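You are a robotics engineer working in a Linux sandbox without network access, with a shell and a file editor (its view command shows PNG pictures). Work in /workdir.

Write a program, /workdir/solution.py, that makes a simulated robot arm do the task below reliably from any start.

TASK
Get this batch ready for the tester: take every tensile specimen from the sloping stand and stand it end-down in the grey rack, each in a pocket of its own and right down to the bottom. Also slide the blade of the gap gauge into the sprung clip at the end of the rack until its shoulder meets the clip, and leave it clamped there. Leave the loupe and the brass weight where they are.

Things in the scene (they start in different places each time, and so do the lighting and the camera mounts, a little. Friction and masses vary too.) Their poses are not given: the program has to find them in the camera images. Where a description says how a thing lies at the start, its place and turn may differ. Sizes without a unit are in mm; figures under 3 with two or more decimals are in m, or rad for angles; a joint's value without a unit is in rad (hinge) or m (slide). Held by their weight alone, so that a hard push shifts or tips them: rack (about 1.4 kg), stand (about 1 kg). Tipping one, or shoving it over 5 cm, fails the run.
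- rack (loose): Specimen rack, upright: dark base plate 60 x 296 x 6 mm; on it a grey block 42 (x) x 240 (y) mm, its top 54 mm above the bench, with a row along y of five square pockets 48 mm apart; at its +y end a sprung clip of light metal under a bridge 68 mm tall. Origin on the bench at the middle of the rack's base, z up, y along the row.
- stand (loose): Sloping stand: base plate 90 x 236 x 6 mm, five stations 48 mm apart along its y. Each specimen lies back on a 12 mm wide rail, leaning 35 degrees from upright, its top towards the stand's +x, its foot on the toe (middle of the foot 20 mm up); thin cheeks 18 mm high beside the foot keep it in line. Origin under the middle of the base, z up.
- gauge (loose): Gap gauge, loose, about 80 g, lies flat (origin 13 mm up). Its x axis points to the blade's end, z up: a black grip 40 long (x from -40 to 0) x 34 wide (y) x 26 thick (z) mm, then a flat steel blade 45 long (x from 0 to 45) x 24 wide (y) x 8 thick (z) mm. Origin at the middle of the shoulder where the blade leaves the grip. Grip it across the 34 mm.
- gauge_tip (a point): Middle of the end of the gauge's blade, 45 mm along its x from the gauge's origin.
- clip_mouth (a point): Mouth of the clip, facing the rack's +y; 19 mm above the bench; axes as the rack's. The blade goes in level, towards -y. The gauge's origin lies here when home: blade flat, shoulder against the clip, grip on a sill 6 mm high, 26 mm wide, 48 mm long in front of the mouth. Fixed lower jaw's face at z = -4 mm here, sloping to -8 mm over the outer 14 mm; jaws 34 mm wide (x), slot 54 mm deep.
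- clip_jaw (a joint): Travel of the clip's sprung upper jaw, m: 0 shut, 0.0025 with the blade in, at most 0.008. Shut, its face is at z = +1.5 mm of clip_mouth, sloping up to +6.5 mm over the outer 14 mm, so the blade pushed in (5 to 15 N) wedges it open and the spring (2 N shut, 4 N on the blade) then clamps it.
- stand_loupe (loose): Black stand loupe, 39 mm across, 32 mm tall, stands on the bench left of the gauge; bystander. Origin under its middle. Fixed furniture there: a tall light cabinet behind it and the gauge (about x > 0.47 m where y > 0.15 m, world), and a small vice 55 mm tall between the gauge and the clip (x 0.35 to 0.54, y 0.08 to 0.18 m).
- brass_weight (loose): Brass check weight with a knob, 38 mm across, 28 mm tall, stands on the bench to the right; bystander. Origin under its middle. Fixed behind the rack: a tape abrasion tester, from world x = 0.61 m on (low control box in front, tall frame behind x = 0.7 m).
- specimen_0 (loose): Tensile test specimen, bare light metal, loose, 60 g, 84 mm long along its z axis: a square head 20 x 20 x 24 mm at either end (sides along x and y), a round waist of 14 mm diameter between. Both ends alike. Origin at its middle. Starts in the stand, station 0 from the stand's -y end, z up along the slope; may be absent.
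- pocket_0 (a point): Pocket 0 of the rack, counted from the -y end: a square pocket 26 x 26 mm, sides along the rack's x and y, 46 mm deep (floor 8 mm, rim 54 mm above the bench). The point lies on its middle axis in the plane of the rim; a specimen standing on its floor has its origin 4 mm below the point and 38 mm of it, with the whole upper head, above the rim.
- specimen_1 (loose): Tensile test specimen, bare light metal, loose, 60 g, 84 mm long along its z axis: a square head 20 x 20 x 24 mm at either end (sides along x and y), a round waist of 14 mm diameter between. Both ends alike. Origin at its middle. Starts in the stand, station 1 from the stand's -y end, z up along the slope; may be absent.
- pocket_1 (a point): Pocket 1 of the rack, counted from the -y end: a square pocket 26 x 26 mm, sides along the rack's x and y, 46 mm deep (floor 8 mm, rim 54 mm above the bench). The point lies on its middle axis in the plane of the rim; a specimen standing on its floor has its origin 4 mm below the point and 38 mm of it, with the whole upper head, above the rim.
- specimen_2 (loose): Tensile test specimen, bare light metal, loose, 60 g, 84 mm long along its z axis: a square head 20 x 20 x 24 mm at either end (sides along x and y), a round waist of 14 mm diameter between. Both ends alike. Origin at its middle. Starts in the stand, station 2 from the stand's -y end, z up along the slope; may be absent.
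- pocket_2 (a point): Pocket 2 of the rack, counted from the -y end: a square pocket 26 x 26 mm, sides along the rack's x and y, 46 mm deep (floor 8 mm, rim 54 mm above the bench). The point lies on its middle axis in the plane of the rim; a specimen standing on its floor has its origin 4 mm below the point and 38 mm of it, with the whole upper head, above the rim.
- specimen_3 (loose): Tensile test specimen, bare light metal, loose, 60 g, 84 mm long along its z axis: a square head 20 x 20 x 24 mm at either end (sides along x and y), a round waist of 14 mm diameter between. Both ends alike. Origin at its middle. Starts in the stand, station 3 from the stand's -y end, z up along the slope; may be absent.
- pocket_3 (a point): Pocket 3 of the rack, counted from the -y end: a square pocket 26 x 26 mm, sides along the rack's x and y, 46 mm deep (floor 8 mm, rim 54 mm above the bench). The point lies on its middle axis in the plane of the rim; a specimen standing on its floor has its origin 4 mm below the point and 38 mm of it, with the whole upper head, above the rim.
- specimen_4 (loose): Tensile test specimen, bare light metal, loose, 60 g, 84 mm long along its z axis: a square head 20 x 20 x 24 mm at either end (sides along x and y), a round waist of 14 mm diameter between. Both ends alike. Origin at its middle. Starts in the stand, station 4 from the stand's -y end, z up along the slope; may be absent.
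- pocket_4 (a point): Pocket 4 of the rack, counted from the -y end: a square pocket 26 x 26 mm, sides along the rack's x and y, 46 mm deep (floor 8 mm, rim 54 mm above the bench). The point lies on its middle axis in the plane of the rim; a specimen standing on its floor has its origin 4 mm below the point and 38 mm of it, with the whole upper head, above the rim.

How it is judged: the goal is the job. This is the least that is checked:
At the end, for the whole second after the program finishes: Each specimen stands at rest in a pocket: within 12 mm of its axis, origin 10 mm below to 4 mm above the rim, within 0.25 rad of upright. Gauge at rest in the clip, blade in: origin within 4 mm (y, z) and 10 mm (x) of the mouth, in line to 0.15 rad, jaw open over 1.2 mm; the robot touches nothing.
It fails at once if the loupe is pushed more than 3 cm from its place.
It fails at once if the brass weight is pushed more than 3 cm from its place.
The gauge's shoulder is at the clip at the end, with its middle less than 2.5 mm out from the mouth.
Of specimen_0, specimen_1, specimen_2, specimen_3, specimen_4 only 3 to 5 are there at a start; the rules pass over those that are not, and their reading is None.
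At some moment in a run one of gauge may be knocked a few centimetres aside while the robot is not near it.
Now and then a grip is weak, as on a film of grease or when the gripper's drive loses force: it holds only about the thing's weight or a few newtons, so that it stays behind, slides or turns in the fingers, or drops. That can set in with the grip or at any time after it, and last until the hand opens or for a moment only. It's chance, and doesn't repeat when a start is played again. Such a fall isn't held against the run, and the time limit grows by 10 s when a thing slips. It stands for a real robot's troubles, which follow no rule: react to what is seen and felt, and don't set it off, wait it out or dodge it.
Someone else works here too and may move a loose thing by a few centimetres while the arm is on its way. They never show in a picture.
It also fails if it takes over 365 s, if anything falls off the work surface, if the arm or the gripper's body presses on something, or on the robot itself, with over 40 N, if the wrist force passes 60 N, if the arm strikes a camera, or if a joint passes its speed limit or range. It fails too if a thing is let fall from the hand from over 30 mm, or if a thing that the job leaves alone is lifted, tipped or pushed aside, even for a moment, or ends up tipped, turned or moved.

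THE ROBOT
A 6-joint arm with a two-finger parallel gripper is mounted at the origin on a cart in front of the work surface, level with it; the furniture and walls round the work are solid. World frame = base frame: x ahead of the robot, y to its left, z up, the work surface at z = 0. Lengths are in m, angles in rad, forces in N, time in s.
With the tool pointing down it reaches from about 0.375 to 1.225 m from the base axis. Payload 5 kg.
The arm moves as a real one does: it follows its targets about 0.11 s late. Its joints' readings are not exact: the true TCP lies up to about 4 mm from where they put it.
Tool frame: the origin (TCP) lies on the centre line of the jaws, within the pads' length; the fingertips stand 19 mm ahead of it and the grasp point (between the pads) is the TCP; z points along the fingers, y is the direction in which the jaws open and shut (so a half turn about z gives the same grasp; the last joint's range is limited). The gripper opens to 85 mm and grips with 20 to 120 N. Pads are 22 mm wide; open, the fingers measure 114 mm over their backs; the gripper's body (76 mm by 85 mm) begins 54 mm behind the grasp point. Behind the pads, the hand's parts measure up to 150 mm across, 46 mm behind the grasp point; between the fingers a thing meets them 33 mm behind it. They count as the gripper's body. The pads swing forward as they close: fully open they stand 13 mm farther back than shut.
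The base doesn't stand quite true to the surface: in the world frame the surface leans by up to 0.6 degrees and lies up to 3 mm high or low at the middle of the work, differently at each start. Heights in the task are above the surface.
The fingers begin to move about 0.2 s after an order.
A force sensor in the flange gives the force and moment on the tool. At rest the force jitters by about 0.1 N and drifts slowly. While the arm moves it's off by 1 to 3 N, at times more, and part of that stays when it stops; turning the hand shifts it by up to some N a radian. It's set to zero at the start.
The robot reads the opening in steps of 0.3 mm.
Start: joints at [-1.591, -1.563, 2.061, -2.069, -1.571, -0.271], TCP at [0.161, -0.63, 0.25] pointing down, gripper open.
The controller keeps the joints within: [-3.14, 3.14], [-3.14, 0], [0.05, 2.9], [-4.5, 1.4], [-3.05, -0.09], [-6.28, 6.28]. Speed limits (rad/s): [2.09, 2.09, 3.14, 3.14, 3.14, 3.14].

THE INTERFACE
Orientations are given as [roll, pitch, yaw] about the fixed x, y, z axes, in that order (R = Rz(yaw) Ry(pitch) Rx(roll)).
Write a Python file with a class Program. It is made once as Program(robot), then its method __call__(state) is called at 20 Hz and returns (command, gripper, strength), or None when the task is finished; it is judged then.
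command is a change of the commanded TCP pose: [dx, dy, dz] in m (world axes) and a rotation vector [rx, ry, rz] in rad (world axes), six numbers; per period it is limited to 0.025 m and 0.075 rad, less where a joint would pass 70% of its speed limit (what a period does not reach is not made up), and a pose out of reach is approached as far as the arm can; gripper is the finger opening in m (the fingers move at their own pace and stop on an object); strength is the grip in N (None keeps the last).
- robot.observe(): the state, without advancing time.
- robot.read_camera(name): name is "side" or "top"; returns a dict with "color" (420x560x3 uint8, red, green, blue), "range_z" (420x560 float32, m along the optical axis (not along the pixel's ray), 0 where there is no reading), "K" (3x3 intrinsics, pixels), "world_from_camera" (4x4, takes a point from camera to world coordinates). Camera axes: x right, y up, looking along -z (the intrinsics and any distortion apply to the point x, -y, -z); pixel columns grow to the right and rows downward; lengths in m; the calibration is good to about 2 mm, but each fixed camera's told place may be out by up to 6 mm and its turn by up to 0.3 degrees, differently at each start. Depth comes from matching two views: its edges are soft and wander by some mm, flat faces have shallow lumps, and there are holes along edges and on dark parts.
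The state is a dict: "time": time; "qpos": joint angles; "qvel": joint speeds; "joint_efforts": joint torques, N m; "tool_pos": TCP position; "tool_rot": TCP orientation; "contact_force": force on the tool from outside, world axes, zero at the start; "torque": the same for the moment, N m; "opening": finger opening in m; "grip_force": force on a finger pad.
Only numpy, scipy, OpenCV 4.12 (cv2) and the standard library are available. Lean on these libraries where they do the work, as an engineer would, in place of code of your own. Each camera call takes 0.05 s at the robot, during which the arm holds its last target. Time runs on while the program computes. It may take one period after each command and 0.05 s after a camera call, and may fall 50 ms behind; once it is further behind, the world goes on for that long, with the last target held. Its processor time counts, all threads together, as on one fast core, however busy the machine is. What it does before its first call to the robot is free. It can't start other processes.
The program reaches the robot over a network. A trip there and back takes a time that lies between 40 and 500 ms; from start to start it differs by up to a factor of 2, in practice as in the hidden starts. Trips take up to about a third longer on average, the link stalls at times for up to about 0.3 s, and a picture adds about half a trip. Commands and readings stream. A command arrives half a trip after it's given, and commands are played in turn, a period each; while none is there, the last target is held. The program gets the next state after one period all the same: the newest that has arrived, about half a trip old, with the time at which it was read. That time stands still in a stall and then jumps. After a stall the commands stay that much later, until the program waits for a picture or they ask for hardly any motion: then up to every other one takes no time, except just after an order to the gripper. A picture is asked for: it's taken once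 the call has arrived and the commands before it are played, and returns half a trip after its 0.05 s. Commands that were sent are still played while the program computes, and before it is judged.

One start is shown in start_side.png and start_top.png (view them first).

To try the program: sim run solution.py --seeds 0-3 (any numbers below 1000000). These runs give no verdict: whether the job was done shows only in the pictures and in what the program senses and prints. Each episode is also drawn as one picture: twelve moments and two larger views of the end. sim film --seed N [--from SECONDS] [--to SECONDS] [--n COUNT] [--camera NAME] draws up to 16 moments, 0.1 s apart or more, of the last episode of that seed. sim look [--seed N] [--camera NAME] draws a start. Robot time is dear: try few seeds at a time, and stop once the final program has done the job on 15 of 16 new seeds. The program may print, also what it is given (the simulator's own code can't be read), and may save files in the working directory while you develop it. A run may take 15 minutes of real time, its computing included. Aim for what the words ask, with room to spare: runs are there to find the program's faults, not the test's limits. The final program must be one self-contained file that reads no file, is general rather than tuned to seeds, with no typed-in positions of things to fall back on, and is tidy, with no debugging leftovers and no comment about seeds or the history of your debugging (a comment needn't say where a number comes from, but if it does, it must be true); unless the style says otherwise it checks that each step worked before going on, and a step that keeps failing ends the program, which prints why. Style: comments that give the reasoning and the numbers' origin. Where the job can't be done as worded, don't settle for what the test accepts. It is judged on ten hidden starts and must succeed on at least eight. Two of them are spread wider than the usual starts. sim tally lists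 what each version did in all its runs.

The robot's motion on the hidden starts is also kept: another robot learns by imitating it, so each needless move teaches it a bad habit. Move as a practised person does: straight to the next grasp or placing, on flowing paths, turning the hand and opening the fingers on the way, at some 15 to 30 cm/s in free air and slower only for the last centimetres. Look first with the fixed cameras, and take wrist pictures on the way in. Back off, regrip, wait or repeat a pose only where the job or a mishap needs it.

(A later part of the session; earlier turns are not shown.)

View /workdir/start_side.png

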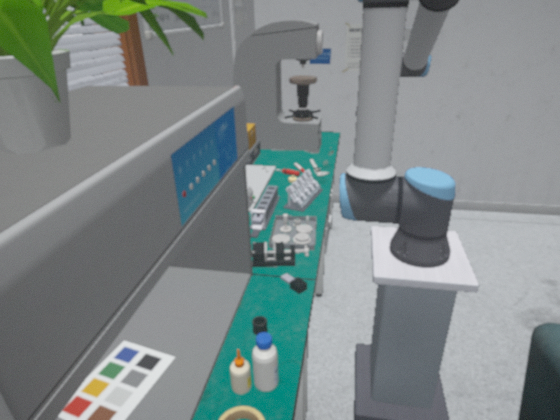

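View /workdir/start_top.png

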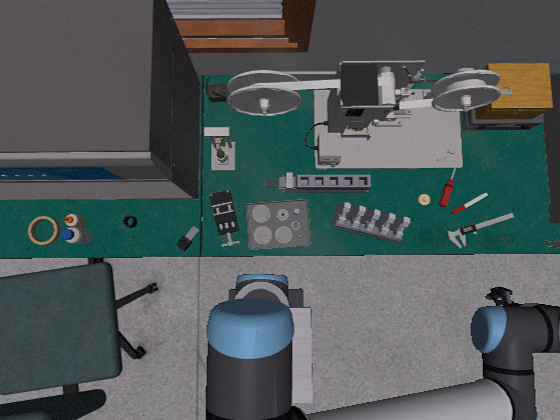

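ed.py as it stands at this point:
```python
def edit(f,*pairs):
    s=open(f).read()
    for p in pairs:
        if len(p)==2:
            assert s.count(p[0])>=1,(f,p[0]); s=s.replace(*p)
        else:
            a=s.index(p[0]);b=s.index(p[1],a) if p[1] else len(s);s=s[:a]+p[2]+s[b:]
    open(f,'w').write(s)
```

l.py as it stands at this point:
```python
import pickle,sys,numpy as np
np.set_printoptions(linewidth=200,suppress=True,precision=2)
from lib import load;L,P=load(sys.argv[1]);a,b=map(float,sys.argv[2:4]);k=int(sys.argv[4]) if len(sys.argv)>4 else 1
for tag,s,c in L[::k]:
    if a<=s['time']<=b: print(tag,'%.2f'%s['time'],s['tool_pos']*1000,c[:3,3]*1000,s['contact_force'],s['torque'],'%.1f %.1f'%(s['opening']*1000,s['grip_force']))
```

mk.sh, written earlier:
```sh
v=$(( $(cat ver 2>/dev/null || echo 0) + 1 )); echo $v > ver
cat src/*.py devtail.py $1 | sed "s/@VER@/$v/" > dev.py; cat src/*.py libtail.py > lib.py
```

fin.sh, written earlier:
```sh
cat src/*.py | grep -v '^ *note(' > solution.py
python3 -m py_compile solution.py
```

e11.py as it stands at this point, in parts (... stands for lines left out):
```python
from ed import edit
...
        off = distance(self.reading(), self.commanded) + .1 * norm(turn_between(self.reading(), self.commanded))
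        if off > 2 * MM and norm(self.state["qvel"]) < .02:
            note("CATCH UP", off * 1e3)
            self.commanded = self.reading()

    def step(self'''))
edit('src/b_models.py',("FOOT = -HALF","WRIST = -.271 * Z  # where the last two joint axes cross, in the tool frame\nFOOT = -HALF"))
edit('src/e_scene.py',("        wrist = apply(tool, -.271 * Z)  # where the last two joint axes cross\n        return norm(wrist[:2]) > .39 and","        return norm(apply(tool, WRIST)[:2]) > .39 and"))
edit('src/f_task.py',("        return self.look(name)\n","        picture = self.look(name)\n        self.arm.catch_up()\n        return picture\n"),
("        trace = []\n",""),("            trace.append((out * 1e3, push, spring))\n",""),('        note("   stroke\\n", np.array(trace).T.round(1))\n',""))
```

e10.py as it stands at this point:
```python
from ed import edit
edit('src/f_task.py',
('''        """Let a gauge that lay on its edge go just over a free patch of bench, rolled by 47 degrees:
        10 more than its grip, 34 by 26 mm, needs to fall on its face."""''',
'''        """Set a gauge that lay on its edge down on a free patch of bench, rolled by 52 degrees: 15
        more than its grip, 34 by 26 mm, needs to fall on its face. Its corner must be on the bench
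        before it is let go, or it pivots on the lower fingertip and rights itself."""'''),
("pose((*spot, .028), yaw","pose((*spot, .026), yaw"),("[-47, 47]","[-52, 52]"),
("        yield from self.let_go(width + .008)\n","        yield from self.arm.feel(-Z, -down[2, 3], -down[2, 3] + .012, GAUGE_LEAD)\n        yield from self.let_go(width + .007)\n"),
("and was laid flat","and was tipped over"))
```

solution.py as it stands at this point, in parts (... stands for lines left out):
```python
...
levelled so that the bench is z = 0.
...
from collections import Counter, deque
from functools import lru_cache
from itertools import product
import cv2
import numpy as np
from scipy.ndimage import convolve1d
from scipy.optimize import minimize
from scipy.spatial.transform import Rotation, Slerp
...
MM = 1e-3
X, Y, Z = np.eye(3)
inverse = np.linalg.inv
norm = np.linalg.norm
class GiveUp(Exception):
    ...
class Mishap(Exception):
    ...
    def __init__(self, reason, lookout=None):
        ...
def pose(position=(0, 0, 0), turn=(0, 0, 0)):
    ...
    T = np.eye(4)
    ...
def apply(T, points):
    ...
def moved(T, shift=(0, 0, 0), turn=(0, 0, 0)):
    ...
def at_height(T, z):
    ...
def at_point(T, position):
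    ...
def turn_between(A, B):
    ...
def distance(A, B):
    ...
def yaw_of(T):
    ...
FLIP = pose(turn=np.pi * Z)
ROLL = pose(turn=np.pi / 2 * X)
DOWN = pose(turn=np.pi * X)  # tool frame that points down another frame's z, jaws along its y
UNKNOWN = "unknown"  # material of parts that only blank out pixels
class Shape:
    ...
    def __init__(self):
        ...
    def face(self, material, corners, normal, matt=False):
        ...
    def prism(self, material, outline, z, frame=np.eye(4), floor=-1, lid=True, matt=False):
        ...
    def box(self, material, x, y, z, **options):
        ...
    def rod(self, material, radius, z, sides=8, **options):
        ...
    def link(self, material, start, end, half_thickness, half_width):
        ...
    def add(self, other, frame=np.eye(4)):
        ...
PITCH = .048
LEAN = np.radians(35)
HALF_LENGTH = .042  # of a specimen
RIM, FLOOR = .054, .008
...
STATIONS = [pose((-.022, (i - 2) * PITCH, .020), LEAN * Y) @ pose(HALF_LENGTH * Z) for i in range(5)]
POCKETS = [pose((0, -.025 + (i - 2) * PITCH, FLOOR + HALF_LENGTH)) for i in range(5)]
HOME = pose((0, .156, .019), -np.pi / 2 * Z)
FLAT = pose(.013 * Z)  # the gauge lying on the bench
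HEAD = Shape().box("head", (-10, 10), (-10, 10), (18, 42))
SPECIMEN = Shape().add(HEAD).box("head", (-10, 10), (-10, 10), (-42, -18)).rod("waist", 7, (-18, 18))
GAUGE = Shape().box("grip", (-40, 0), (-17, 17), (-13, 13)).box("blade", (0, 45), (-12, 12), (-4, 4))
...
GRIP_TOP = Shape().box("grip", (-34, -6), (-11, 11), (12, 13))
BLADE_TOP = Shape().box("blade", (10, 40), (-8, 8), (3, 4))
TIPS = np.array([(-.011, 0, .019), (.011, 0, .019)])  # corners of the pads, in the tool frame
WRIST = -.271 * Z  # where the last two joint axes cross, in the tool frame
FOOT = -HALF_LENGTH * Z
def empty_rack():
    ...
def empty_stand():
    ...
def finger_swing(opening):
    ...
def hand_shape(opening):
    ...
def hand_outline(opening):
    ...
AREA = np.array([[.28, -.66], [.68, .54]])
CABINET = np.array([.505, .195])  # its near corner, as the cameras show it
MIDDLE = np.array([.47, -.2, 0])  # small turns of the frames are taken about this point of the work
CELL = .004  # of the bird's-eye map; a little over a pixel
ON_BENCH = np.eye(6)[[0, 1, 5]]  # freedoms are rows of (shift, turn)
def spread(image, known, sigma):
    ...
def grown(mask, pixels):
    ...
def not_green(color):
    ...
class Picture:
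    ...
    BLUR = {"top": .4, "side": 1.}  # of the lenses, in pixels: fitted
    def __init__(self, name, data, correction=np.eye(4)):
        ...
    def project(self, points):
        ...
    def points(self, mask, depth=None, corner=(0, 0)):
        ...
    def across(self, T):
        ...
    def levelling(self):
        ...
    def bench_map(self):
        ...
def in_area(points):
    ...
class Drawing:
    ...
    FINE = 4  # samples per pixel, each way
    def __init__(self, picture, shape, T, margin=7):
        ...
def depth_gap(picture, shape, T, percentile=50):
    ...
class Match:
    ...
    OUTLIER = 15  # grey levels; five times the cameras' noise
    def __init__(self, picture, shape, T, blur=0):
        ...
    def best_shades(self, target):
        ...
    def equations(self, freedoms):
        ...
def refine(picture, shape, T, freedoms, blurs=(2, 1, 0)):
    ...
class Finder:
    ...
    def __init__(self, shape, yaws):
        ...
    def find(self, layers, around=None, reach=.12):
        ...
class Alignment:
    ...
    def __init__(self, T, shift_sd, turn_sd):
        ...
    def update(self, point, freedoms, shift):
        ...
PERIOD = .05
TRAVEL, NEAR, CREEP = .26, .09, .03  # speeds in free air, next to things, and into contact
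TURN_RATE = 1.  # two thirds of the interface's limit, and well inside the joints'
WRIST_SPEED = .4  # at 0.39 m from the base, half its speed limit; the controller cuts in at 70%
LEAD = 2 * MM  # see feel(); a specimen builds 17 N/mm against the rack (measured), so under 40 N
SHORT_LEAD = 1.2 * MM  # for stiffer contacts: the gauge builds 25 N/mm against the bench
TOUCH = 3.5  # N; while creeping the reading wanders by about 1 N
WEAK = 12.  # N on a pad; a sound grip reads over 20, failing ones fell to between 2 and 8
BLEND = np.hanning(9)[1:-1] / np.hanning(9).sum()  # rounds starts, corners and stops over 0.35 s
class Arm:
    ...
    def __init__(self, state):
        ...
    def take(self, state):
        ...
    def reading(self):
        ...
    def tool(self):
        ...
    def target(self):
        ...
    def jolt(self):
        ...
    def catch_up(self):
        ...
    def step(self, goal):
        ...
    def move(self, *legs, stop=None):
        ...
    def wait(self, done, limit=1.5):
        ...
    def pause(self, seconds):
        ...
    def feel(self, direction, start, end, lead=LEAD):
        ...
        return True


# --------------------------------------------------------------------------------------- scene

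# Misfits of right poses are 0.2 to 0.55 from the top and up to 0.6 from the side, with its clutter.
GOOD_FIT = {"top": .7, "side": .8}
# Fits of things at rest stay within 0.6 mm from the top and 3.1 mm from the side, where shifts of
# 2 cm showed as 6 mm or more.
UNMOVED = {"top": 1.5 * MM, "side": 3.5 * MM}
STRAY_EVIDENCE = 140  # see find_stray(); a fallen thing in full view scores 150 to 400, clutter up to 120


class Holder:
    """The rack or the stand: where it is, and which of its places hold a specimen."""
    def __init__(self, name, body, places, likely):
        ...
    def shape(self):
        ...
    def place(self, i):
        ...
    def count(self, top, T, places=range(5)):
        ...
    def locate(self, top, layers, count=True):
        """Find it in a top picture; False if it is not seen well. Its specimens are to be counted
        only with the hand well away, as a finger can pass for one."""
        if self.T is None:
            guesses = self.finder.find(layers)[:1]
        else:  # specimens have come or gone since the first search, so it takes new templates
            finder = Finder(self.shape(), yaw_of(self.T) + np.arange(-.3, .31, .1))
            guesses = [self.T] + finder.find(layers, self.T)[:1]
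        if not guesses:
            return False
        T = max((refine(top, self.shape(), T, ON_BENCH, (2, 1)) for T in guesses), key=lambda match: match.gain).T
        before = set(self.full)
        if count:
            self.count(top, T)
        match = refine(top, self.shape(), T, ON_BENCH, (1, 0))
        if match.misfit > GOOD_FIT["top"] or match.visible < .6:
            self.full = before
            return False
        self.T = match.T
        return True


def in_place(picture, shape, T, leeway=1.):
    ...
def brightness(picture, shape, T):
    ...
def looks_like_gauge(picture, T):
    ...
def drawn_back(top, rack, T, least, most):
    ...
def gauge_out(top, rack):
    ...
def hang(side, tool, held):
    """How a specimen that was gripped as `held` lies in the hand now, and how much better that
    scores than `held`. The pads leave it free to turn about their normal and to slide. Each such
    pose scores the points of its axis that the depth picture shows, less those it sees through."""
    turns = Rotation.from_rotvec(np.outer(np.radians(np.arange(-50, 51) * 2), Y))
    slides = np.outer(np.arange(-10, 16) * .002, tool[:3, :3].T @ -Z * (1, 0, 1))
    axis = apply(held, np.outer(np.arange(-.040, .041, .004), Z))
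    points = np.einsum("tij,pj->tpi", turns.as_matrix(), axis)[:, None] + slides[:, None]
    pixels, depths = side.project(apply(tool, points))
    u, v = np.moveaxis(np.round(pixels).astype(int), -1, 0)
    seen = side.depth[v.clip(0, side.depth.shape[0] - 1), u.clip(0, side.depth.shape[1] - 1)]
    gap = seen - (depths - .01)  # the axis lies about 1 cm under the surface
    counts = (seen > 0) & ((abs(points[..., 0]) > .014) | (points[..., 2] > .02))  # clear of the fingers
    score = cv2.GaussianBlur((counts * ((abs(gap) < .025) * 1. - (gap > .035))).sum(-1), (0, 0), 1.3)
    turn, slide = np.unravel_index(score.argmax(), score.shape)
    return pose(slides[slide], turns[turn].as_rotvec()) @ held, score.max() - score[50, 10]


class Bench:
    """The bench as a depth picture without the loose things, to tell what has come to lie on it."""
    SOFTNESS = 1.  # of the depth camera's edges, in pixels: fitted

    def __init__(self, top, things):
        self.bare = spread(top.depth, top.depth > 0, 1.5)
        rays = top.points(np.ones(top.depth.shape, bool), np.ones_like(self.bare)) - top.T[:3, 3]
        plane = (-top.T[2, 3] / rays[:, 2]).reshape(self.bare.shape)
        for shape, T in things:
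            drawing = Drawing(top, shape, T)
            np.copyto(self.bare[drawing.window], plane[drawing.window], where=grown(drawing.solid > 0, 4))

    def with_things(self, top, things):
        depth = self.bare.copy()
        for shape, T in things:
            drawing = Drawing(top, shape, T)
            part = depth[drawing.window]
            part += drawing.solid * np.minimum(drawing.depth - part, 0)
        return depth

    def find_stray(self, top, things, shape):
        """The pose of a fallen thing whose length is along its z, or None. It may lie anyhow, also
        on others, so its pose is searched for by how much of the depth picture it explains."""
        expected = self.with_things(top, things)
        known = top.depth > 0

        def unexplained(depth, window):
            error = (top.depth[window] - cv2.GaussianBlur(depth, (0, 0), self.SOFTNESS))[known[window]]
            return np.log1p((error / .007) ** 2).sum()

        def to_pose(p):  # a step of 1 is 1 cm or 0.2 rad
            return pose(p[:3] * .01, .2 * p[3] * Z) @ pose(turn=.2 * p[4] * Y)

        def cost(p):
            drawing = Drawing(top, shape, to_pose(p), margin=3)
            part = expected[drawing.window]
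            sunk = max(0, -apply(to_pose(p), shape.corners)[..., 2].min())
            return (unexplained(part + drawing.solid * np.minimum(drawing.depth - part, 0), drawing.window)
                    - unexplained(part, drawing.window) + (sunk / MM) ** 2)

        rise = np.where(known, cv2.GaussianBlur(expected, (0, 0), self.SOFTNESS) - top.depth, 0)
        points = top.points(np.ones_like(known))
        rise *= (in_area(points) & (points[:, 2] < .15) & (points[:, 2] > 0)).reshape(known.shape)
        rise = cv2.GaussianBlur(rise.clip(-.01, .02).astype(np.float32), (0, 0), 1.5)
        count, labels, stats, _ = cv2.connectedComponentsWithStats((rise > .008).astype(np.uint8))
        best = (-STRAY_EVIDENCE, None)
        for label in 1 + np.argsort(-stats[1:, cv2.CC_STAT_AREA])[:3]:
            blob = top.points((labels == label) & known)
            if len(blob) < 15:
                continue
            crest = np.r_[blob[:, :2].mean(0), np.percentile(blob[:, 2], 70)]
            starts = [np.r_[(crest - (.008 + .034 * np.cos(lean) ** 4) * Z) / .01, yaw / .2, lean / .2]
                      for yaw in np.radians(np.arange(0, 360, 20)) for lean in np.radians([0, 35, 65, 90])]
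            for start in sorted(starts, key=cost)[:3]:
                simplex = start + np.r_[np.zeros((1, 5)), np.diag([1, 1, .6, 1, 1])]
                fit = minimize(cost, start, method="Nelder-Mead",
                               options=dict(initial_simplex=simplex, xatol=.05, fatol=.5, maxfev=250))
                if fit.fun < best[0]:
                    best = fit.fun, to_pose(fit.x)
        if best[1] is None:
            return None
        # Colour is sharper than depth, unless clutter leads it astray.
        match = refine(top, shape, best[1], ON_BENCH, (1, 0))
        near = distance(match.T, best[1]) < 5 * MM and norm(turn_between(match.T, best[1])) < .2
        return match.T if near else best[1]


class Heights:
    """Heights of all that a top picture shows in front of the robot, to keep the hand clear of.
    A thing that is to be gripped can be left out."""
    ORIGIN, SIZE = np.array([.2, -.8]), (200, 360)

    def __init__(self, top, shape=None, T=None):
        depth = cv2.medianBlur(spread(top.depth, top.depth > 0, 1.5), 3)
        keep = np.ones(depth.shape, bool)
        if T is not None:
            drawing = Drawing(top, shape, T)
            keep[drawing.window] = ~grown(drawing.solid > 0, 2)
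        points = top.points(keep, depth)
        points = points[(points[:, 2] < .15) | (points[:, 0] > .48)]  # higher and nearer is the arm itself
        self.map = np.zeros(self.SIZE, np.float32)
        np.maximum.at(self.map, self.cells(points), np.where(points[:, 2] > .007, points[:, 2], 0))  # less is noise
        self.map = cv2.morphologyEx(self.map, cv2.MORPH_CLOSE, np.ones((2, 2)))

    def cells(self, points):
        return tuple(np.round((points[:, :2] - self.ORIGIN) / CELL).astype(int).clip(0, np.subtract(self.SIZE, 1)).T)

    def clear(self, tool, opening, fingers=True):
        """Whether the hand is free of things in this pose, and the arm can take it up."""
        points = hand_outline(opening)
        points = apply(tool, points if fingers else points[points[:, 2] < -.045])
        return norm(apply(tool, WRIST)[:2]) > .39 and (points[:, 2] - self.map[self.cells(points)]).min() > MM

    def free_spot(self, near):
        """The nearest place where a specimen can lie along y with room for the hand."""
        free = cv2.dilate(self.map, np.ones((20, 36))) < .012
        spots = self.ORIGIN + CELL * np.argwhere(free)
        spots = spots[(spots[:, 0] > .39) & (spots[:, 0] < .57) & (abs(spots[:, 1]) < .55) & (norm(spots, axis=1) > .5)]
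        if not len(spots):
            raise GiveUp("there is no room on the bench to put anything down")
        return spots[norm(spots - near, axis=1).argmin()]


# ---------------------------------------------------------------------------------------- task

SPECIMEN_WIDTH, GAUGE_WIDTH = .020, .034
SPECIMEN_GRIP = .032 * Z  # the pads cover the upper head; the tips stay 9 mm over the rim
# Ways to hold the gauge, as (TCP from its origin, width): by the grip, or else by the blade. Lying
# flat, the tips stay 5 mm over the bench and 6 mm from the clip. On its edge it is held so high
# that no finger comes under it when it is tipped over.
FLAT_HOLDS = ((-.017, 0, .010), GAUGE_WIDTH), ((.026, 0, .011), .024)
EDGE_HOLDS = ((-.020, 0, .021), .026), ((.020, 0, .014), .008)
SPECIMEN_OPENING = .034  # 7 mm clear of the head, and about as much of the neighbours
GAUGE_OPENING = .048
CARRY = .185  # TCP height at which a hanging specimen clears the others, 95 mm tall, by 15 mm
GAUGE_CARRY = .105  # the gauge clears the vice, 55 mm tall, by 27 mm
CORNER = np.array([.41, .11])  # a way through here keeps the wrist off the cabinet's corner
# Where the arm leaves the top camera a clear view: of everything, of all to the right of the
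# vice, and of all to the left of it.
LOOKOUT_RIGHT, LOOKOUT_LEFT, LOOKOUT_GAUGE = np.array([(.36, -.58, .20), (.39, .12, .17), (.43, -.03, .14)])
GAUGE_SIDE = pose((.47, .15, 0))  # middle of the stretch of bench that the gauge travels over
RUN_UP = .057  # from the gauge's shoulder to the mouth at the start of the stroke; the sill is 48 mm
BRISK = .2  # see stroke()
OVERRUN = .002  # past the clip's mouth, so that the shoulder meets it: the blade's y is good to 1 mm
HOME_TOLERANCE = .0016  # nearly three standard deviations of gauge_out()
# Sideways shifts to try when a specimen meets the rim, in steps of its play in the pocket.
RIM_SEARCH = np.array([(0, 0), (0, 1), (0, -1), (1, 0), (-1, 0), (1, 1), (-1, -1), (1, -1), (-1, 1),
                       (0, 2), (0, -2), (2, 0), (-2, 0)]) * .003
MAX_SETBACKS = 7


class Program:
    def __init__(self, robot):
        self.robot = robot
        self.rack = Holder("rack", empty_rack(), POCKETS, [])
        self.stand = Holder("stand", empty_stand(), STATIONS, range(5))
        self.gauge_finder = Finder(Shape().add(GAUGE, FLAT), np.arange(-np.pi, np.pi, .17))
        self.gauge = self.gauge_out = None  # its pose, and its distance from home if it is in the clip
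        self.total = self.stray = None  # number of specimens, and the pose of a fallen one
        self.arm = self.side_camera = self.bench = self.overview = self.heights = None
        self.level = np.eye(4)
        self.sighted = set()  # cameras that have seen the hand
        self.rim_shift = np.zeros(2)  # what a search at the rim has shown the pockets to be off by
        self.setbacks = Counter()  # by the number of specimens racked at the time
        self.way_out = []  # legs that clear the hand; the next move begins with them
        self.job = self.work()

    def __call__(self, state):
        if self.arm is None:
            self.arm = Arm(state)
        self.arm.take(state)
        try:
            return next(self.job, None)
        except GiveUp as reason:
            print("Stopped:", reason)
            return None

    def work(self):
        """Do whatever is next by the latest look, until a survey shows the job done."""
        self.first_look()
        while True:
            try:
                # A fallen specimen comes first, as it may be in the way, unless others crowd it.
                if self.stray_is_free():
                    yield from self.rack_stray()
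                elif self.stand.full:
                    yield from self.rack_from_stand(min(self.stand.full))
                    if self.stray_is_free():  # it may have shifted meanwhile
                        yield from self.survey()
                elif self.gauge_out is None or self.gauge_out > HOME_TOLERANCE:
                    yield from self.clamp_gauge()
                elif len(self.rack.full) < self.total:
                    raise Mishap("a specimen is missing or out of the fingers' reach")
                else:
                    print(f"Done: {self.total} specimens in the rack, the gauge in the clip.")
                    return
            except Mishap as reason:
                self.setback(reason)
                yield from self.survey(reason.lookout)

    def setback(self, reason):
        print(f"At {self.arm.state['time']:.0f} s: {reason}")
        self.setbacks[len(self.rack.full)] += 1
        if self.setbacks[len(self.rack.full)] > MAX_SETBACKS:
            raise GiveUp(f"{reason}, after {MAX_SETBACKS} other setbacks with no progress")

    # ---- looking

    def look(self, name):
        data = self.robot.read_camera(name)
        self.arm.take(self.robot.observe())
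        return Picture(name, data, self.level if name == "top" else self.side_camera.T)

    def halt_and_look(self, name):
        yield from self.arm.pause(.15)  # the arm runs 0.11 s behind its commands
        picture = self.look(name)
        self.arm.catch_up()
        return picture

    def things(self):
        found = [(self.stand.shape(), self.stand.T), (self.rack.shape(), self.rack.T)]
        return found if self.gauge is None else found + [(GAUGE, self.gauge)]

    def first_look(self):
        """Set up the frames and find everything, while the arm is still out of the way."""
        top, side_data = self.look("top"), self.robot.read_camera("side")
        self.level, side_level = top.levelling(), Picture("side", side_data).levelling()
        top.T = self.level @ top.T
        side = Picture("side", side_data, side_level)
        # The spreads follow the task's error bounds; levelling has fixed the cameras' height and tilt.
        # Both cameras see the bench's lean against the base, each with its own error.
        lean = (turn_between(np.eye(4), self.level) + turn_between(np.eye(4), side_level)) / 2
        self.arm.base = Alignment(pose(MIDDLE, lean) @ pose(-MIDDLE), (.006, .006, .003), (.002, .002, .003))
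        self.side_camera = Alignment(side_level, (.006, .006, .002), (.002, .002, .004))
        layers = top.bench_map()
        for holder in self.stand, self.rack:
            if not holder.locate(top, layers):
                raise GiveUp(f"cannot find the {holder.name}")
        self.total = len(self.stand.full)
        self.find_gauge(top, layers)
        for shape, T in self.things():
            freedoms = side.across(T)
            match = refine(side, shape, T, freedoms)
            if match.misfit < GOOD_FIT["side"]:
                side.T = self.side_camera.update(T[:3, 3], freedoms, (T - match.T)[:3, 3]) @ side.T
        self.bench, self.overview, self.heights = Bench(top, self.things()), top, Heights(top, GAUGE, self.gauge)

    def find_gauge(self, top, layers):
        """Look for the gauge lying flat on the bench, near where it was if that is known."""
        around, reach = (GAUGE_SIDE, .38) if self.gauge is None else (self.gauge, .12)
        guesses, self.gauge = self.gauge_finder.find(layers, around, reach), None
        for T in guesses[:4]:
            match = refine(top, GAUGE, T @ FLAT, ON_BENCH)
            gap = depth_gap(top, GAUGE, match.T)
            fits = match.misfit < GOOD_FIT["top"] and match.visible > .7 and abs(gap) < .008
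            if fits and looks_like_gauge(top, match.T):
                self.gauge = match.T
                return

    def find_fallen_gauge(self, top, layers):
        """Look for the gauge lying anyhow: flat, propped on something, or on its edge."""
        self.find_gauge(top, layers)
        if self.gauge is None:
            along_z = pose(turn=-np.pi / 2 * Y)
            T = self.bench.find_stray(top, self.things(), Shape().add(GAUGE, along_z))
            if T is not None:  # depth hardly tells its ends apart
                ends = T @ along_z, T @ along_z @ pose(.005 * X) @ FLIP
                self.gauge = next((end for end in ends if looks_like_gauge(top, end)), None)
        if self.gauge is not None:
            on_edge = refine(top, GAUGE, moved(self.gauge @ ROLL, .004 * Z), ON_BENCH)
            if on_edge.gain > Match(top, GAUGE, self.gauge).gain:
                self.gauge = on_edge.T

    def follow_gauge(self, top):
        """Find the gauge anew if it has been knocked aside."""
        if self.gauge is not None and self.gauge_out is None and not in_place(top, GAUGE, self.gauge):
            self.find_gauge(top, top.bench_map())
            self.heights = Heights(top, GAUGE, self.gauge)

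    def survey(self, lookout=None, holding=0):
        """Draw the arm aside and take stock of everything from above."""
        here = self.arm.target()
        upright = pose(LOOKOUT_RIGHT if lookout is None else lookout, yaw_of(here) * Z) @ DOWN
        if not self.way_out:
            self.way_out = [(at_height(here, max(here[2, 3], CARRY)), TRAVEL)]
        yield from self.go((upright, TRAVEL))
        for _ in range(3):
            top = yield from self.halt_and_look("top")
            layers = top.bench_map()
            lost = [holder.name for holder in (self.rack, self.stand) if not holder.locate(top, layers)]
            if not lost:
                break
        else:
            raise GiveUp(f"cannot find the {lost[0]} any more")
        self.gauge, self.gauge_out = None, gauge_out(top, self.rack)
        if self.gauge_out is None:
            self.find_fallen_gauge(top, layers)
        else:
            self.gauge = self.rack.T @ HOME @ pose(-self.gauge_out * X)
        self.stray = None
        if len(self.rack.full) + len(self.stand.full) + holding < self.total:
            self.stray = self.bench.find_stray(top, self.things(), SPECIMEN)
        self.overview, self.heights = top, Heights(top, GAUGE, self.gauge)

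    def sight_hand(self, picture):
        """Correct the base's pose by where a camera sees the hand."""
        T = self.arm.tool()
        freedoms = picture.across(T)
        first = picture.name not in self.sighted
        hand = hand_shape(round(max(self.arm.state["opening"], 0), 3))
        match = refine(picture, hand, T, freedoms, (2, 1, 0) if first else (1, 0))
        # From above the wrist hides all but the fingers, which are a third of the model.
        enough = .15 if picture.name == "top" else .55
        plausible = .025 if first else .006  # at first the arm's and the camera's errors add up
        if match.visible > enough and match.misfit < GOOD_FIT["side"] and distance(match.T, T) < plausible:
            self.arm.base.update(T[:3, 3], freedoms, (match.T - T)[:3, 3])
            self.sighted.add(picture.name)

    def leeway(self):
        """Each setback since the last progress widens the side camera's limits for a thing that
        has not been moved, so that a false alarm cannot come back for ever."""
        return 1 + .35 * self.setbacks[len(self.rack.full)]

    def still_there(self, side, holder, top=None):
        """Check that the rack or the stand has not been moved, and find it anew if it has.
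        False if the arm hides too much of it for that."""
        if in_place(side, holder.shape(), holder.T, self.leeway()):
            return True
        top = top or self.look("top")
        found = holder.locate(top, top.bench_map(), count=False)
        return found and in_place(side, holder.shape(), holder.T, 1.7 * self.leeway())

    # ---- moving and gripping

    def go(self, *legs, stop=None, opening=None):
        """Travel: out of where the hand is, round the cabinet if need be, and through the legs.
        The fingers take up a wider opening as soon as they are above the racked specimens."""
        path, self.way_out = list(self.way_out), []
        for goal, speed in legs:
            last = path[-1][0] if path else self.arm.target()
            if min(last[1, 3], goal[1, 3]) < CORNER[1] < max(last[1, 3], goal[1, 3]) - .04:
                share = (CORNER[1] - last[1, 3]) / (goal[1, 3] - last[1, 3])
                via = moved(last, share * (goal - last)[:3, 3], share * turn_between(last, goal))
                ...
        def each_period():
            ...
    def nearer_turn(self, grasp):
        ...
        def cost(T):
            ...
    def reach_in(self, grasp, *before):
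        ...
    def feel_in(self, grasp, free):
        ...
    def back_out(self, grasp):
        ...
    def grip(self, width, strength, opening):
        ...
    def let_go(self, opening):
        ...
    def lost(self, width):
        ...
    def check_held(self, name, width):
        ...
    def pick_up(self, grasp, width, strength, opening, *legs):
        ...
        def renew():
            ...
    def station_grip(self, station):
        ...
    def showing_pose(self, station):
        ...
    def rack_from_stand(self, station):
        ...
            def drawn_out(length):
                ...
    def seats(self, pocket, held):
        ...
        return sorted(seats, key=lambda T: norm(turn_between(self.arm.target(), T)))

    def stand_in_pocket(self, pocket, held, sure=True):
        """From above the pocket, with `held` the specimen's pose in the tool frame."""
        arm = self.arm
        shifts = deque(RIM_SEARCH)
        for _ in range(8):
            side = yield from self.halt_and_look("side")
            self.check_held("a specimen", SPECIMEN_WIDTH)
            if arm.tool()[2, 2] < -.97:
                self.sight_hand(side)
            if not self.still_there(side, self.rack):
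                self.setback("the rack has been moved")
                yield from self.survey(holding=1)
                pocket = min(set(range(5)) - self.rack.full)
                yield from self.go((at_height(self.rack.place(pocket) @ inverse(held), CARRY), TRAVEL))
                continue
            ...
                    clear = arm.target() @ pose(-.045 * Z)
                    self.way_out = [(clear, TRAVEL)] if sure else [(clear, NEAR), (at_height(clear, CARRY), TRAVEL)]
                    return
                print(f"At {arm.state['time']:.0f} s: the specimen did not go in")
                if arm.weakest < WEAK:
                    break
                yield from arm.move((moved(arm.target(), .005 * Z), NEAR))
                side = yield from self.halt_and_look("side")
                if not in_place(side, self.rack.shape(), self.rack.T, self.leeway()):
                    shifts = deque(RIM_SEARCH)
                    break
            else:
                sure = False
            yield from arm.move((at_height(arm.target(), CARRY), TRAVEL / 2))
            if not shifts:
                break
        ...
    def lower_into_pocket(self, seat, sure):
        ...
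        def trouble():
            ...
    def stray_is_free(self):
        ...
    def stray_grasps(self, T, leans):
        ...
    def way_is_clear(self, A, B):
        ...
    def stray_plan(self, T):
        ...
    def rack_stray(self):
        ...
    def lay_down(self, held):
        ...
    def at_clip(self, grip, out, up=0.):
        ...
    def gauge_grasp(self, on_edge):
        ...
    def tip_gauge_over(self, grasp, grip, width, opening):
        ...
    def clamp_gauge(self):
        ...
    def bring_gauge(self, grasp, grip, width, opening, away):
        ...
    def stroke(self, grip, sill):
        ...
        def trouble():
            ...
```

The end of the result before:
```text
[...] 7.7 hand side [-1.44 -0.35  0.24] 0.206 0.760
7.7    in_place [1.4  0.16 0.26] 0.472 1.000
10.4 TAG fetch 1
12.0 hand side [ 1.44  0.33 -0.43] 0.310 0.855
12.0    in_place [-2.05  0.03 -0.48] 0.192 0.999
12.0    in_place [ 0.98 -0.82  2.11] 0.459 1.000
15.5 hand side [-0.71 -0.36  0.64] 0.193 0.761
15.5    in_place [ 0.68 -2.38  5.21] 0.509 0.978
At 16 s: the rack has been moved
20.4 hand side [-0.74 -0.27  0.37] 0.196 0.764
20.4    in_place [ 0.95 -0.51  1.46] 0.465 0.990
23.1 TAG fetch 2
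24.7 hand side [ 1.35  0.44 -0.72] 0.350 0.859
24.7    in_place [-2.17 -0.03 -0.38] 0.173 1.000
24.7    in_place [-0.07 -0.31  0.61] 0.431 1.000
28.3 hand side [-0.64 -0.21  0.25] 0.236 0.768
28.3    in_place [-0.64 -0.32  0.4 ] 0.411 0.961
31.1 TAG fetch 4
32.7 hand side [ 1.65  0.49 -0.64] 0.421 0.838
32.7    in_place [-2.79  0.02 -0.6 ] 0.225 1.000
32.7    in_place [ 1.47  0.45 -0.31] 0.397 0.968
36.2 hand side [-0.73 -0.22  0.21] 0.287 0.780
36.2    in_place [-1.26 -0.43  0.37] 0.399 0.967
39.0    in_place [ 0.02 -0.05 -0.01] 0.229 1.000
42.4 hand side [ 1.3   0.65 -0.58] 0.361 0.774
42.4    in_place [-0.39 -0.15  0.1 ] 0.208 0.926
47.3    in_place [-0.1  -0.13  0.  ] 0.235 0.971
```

```bash
cd /workdir; export OMP_NUM_THREADS=1; cat > e13.py <<'E'
from ed import edit
edit('src/e_scene.py',
("match.visible < .6:\n            self.full = before","match.visible < (.6 if count else .2):\n            self.full = before"),
('''only with the hand well away, as a finger can pass for one."""''','''only with the hand well away, as a finger can pass for one. For its pose alone, a fifth of it
        in view has been enough."""'''),
("# Fits of things at rest stay within 0.6 mm from the top and 3.1 mm from the side, where shifts of\n# 2 cm showed as 6 mm or more.",
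 "# Fits of things at rest stay within 0.7 mm from the top. From the side they mostly stay within\n# 3.5 mm but can wander to 6 mm, which is also the least that a shift of 2 cm showed as."))
edit('src/f_task.py',
("    def still_there(self","    # ---- moving and gripping",'''    def still_there(self, side, holder, top=None):
        """Check that the rack or the stand has not been moved, and find it anew if it has. The
        side camera has the freer view and raises the alarm; the top one is the better judge.
        False if the arm hides too much for the two to agree."""
        if in_place(side, holder.shape(), holder.T, self.leeway()):
            return True
        top, before = top or self.look("top"), holder.T
        if not holder.locate(top, top.bench_map(), count=False):
            return False
        if distance(holder.T, before) < UNMOVED["top"]:
            holder.T = before
            return True
        return in_place(side, holder.shape(), holder.T, 1.7 * self.leeway())

'''),
('''                side = yield from self.halt_and_look("side")
                if not in_place(side, self.rack.shape(), self.rack.T, self.leeway()):
                    shifts = deque(RIM_SEARCH)
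''','''                aimed_at = self.rack.T
                side = yield from self.halt_and_look("side")
                if not self.still_there(side, self.rack) or distance(self.rack.T, aimed_at) > 0:
                    shifts = deque(RIM_SEARCH)  # the miss was the rack's doing: start afresh from above
'''))
E
python3 e13.py; sh fin.sh; sh mk.sh; awk 'length>120{print NR": "$0}' solution.py; cat > t10.py <<'E'
from lib import *
import lib,glob
lib.note=lambda *a:None
# partly hidden holders, believed to be somewhere else: is the true pose recovered?
for f in sorted(glob.glob('logs/*_18.pkl')+glob.glob('logs/*_[59].pkl')):
    L,P=load(f)
    for r in P[2:]:
        if r[1]=='top' and r[0] in('inhand','fetch'):
            p=pic(r);lay=p.bench_map()
            for h,k,kf in ((Holder("rack", empty_rack(), POCKETS, []),'rack','rf'),(Holder("stand", empty_stand(), STATIONS, range(5)),'stand','sf')):
              out=[];h.full=set(r[6][kf]);v=Match(p,h.shape(),r[6][k]).visible
              if v>.8: continue
              for d in ((0,0),(.02,.02),(-.02,.01),(0,-.03),(0,.035)):
                h.T=moved(r[6][k],(*d,0));ok=h.locate(p,lay,False);out.append('%d %s'%(ok,np.round((h.T-r[6][k])[:2,3]*1e3)))
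              print(f[6:13],k,'%.2f'%v,out)
E
python3 t10.py
```

```text
2580_18 rack 0.60 ['1 [-15. -22.]', '1 [-15. -22.]', '1 [-15. -22.]', '1 [-15. -22.]', '1 [-15. -22.]']
2580_18 stand 0.25 ['1 [-0.  0.]', '1 [12.  1.]', '1 [-0. -0.]', '0 [  0. -30.]', '0 [ 0. 35.]']
2580_18 rack 0.76 ['1 [ 0. -0.]', '1 [ 0. -0.]', '1 [ 0. -0.]', '1 [ 0. -0.]', '1 [ 0. -0.]']
2580_18 stand 0.22 ['1 [1. 0.]', '0 [20. 20.]', '1 [ 1. -0.]', '1 [0. 0.]', '1 [0. 0.]']
3597_18 rack 0.53 ['1 [0. 0.]', '1 [0. 0.]', '1 [0. 0.]', '1 [0. 0.]', '1 [0. 0.]']
3597_18 stand 0.70 ['1 [-0. -0.]', '1 [-0. -0.]', '1 [-0. -0.]', '1 [-0. -0.]', '1 [-0. -0.]']
5061_9. rack 0.66 ['1 [10. 33.]', '1 [10. 33.]', '1 [10. 33.]', '1 [10. 33.]', '1 [10. 33.]']
5061_9. stand 0.61 ['1 [ 0. -0.]', '1 [ 0. -0.]', '1 [ 0. -0.]', '1 [ 0. -0.]', '1 [ 0. -0.]']
6934_5. rack 0.61 ['1 [-19. -11.]', '1 [-19. -11.]', '1 [-19. -11.]', '1 [-19. -11.]', '1 [-19. -11.]']
```

```bash
cd /workdir; python3 - <<'E'
from ed import edit
edit('src/e_scene.py',("For its pose alone, a fifth of it\n        in view has been enough.","For its pose alone, a fifth of it\n        in view will mostly do."))
E
sh fin.sh; md5sum solution.py; sim run solution.py --seeds 200-205 2>&1 | cut -c1-200
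```

```text
4995b1156d64a09794dc16c4fbb9f44c  solution.py
seed 200: ran (55.13 s, 1.31 s of it while the program computed)
  peaks (forces smoothed over 0.04 s; joint_speed as a share of its limit): {'wrist_N': 25.89, 'joint_speed': 0.31}
  printed:
    Done: 4 specimens in the rack, the gauge in the clip.
seed 201: ran (51.68 s, 1.12 s of it while the program computed)
  peaks (forces smoothed over 0.04 s; joint_speed as a share of its limit): {'wrist_N': 30.2, 'joint_speed': 0.31}; upsets: ['gauge knocked at 49.1 s']
  printed:
    Done: 4 specimens in the rack, the gauge in the clip.
seed 202: ran (43.1 s, 1.2 s of it while the program computed)
  peaks (forces smoothed over 0.04 s; joint_speed as a share of its limit): {'wrist_N': 19.73, 'joint_speed': 0.31}; upsets: ['gauge knocked at 20.0 s']
  printed:
    Done: 3 specimens in the rack, the gauge in the clip.
seed 203: stopped at 53.30 s: the force at the wrist passed 60 N (53.3 s, 1.81 s of it while the program computed)
  peaks (forces smoothed over 0.04 s; joint_speed as a share of its limit): {'wrist_N': 63.91, 'joint_speed': 0.3}; upsets: ['rack was moved 23 mm at 9.1 s', 'gauge knocked at 24.2 s']
  printed:
    At 8 s: the specimen's foot is 15 mm off in the hand
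    At 8 s: the specimen's foot is 6 mm off in the hand
    At 16 s: weak grip, gripping again
    At 18 s: weak grip, gripping again
    At 23 s: the specimen did not go in
seed 204: ran (51.18 s, 1.36 s of it while the program computed)
  peaks (forces smoothed over 0.04 s; joint_speed as a share of its limit): {'wrist_N': 20.42, 'joint_speed': 0.31}
  printed:
    Done: 4 specimens in the rack, the gauge in the clip.
seed 205: ran (46.39 s, 1.49 s of it while the program computed)
  peaks (forces smoothed over 0.04 s; joint_speed as a share of its limit): {'wrist_N': 17.63, 'joint_speed': 0.31}; upsets: ['rack was moved 21 mm at 7.9 s']
  printed:
    Done: 3 specimens in the rack, the gauge in the clip.
seed 200 drawn, picture: /workdir/pics/film_67_200.png
seed 201 drawn, picture: /workdir/pics/film_67_201.png
seed 202 drawn, picture: /workdir/pics/film_67_202.png
seed 203 drawn, picture: /workdir/pics/film_67_203.png
seed 204 drawn, picture: /workdir/pics/film_67_204.png
seed 205 drawn, picture: /workdir/pics/film_67_205.png
6 run
```

```bash
cd /workdir; sim film --seed 203 --from 46 --to 53.3 --n 12 --camera side; sh mk.sh; sim run dev.py --seeds 203 2>&1 | cut -c1-200; v=$(cat ver); tail -22 logs/*_$v.txt
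```

```text
picture: /workdir/pics/part_1_203.png
seed 203: stopped at 48.80 s: the force at the wrist passed 60 N (48.8 s, 2.2 s of it while the program computed)
  peaks (forces smoothed over 0.04 s; joint_speed as a share of its limit): {'wrist_N': 62.76, 'joint_speed': 0.3}; upsets: ['rack was moved 23 mm at 8.4 s', 'gauge knocked at 24.2 s']
  printed:
    /workdir/logs/r0961_20.pkl
    0.2 locate stand [ 412.51 -387.49] -0.062 0.243 1.000 {1, 2, 3, 4}
    0.2 locate rack [ 561.61 -137.15] 0.008 0.187 1.000 set()
    0.2 gauge [431.72 387.04] 0.477 0.242 1.000 2.036
    At 9 s: the specimen did not go in
    10.1 locate rack [ 550.64 -117.17] 0.009 0.268 0.645 set()
    11.7 locate rack [ 550.4 -117.1] 0.008 0.276 0.680 set()
    16.6 locate rack [ 550.4  -117.03] 0.006 0.268 1.000 {0}
    20.8 locate rack [ 550.39 -117.19] 0.006 0.231 0.439 {0}
    25.8 locate rack [ 550.57 -116.99] 0.008 0.273 1.000 {0, 1}
    29.9 locate rack [ 550.95 -116.96] 0.005 0.298 0.415 {0, 1}
    34.8 locate rack [ 550.62 -117.16] 0.008 0.290 0.960 {0, 1, 2}
    38.9 locate rack [ 550.6  -116.87] 0.007 0.281 0.418 {0, 1, 2}
    41.9 gauge [464.16 429.42] 0.585 0.311 1.000 1.597
    42.1 gauge grasp 0.000 0.034 -0.240 0.014
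seed 203 drawn, picture: /workdir/pics/film_68_203.png
1 run
32.8 TAG fetch 4
34.4 hand side [ 0.8   0.26 -0.36] 0.348 0.856
34.4    in_place [-0.94  0.19 -0.6 ] 0.304 1.000
34.4    in_place [-4.01 -0.57 -0.59] 0.390 0.752
34.8 locate rack [ 550.62 -117.16] 0.008 0.290 0.960 {0, 1, 2}
35.8 TAG carry
36.3 gripped 19.584 25.598
38.1 TAG inhand 25.564
38.5 hand side [-0.87 -0.47  0.63] 0.326 0.633
38.5    in_place [-3.6  -0.53 -0.51] 0.333 0.761
38.9 locate rack [ 550.6  -116.87] 0.007 0.281 0.418 {0, 1, 2}
38.9    hang 11.725 8.527 4 4
38.9 TAG insert
41.9    in_place [-3.84 15.89  4.29] 0.288 1.000
41.9 gauge [464.16 429.42] 0.585 0.311 1.000 1.597
41.9    gauge shades 27.655 149.955
42.1 TAG gauge
42.1 gauge grasp 0.000 0.034 -0.240 0.014
45.4 hand side [ 1.69  0.91 -0.59] 0.390 0.791
45.4    in_place [ 0.08  0.03 -0.01] 0.303 0.908
46.3 TAG gcarry
46.8 gripped 33.184 40.025
```

```bash
cd /workdir; python3 l.py 0961_20 46.9 49 | cut -c1-140; python3 - <<'E'
from lib import *
L,P=load('0961_20');s=L[-1][1];print(Rotation.from_euler('xyz',s['tool_rot']).as_matrix().round(2).tolist(),s['qpos'])
r=[r for r in P if r[1]=='top'][-1];p=pic(r);q=p.points(p.depth>0);q=q[(q[:,2]>.1)&(q[:,0]>.45)&(q[:,0]<.6)&(q[:,1]>.16)&(q[:,1]<.6)]
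for z in np.arange(.1,.6,.05):
    k=q[abs(q[:,2]-z)<.025]
    if len(k): print('%.2f'%z,[int(1e3*np.percentile(np.r_[.9,k[abs(k[:,1]-y)<.025,0]],3)) for y in np.arange(.2,.6,.05)])
E
```

View /workdir/pics/film_68_203.png

```text
[[0.81, 0.55, 0.2], [0.53, -0.84, 0.12], [0.23, 0.0, -0.97]] [ 0.4 -1.4  2.4 -2.8 -1.5 -0.1]
0.10 [514, 511, 900, 551, 563, 564, 900, 900]
0.15 [511, 509, 540, 559, 547, 900, 900, 900]
0.20 [510, 509, 543, 900, 900, 900, 900, 900]
0.25 [509, 509, 524, 522, 526, 520, 520, 900]
0.30 [509, 508, 512, 513, 900, 900, 900, 511]
0.35 [509, 504, 504, 502, 499, 500, 502, 503]
0.40 [500, 497, 497, 497, 495, 497, 496, 494]
0.45 [500, 497, 497, 496, 495, 495, 494, 494]
0.50 [500, 498, 498, 496, 497, 496, 496, 494]
0.55 [504, 503, 502, 501, 502, 500, 498, 497]
```

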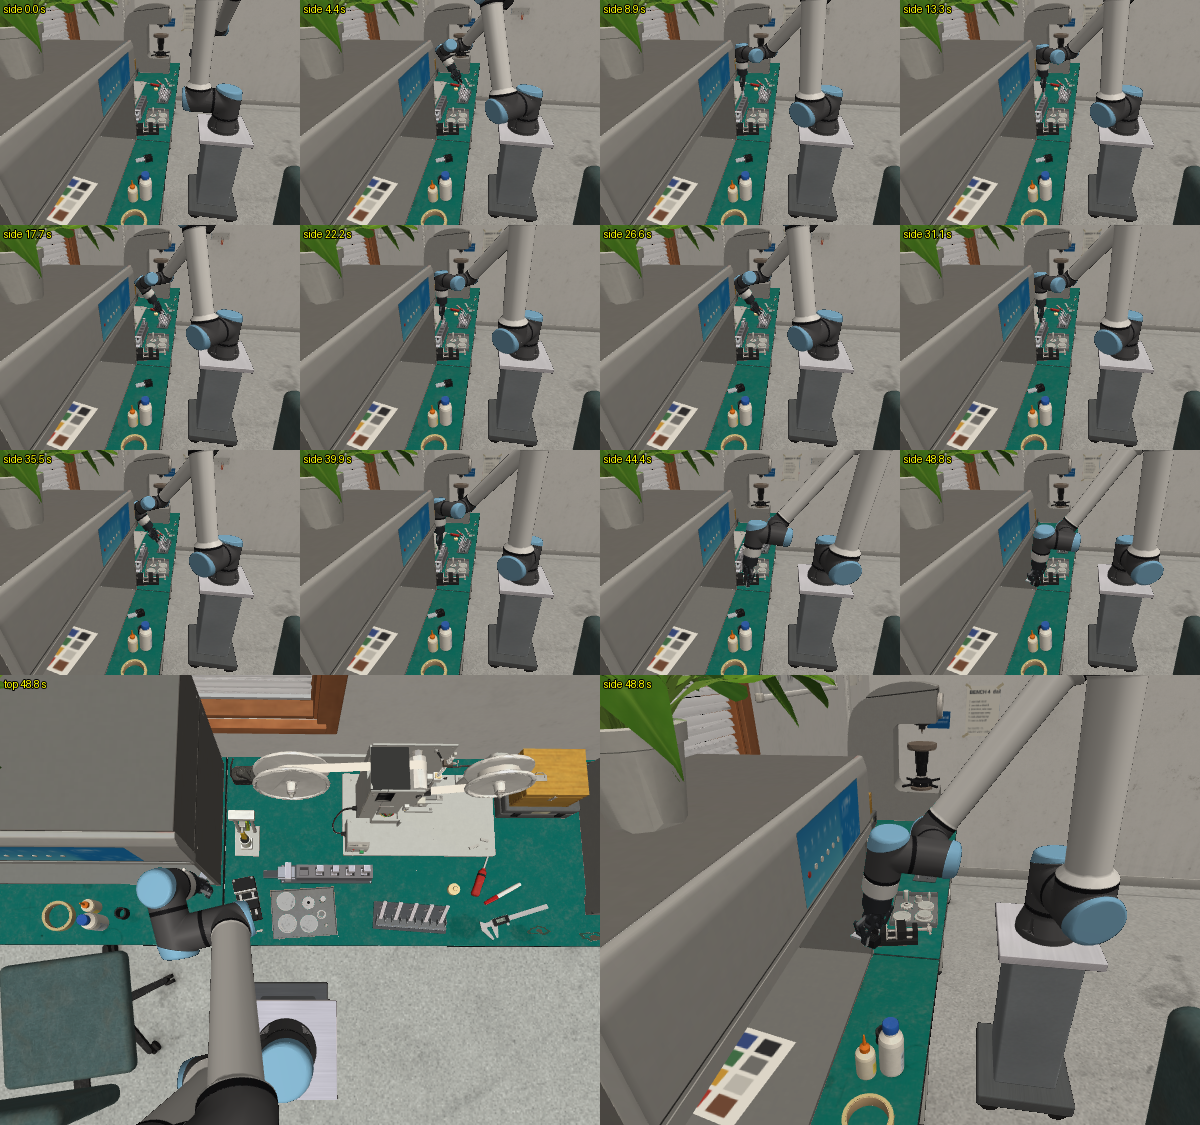

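```bash
cd /workdir; export OMP_NUM_THREADS=1; python3 - <<'E'
from lib import *
L,P=load('0961_20');p=pic(P[0]);p.T=[r for r in P[1:] if r[1]=='top'][0][3];H=Heights(p)
ys=np.arange(.24,.04,-.008);print('   ',' '.join('%3d'%(y*1e3) for y in ys))
for x in np.arange(.66,.44,-.008): print('%3d'%(x*1e3),' '.join('%3d'%(1e3*H.map[H.cells(np.array([[x,y,0]]))][0]) for y in ys))
print();
import glob,re
R=[]
for f in glob.glob('logs/*.txt'):
    m=re.findall(r'locate rack \[ *([\d.]+) +(-[\d.]+) *\] (\S+)',open(f).read())
    if m: R.append(tuple(round(float(a),2) for a in m[0]))
print(sorted(set((round(a),round(b)) for a,b,c in R),key=lambda r:r[1]))
u,v=p.project(np.array([.53,.1,0]))[0].astype(int)
sheet([cv2.resize(np.clip(p.color[v-50:v+50,u-50:u+70,::-1]*1.5,0,255).astype(np.uint8),None,fx=8,fy=8,interpolation=cv2.INTER_CUBIC)])
E
```

View /workdir/top.png

```text
    240 231 223 215 207 199 191 183 175 167 159 151 143 135 127 119 111 103  95  87  79  71  63  55  47
660 560 560 551   0   0   0   0   8  13  32  44  85 121 114  51  21  13   8   0   0   0   0   0   0   0
652 560 561 552   0   0   0   0  11  14  26  52  79 127 121  76  23  12   8   0   0   0   0   0   0   0
644 560 560 554   0   0   0   0  11  14  19  37  76  82  82  77  18  12   9   0   0   0   0   0   0   0
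636 560 560 556   0   0   0   0  12  15  15  23  49  74  75  65  12  10   9   0   0   0   0   0   0   0
628 560 560 560   0   0   0   0  10  14  15  17  18  18  21  17  12  10   0   0   0   0   0   0   0   0
620 560 560 560   0   0   0   0   7  10  12  15  16  15  15  11  11  13   7   0   0   0   0   0   0   0
612 561 562 558   0   0   0   0   0   0   0   9  13  11   9  10  11   9   0   0   0   0   0   0   0   0
604 561 562 556   0   0   0   0   0   0   0   0   0   0   0   0   0   0   0   0   0   0   0   0   0   0
596 561 560 556   0   0   0   0   0   0   0   0   0   0   0   0   0   0   0   0   0   0   0   0   0   0
588 561 560 538   0   0   0   0   0   0   0   0   0   0   0   0   0   0   0   0   0   0   0   0   0   0
580 560 560 521   0   0   0   0   0   0   0   0   0   0   0   0   0   0   0   0   0   0   0   0   0   0
572 560 560 544   0   0   0   0   0   0   0   0   0   0   0   0   0   0   0   0   0   0   0   0   0   0
564 561 561 544   0   0   0   0   0   0   0   0   0   0   0   0   0   0   0   0   0   0   0   8   7   7
555 561 560 552   0   0   0   0   0   0   0   0   0   0   0   0   0   0   0   0   0   0   0   0   0   0
547 561 561 554   0   0   0   0   0   0   0   0   0   0   8  12   7   0   0   0   0   0   0   0   0   0
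539 560 560 552   0   0   0   0   0   0   0   0   7  20  13  29  20   0   0   0   0   0   0   0   0   0
531 560 560 552   0   0   0   8  21  13  13  23  24  36  39  43  29   8   0   0   0   0   0   0   0   0
523 562 561 558   0   0   0   9  33  49  48  49  49  49  51  53  53  12   0   0   0   0   0   0   0   0
515 561 558 551   0   0   0   7  22  52  52  51  53  53  53  54  54  34   0   0   0   0   0   0   0   0
507 537 538 533   0   0   0   0  36  51  51  51  52  52  53  53  54  43   0   0   0   0   0   0   0   0
499   0   0   0   0   0   0   0  34  49  51  51  54  53  51  51  53  46   0   0   0   0   0   0   0   7
491   0   0   0   0   0   0   0  20  46  49  49  52  49  46  33  33  18   0   0   0   0   0   0   0   0
483   0   0   0   0   0   0   0   7  33  48  44  32  20  23  24  23  20   8   0   0   0   0   0   0   0
475   0   0   0   0   0   0   0   0   9  17  19  19  20  25  32  31  34  22   0   0   0   0   0   0   0
467   0   0   0   0   0   0   0   0   8  22  22  22  27  31  42  44  51  43   0   0   0   0   0   0   9
459   0   0   0   0   0   0   0   0  13  30  37  45  46  48  52  51  53  50  14   0   0   0   7   0   8
451   0   0   0   0   0   0   0   0  10  30  50  50  50  50  52  51  53  53  20   0   0   0   7   0   0
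443   0   0   0   0   0   0   0   0   0  17  50  52  51  52  51  50  52  50  20   0   0   0   8   0   0

[(561, -311), (547, -306), (551, -301), (561, -272), (556, -240), (561, -235), (562, -232), (568, -232), (559, -232), (552, -230), (556, -230), (552, -229), (561, -221), (551, -185), (549, -180), (562, -165), (554, -163), (557, -157), (562, -137)]
```

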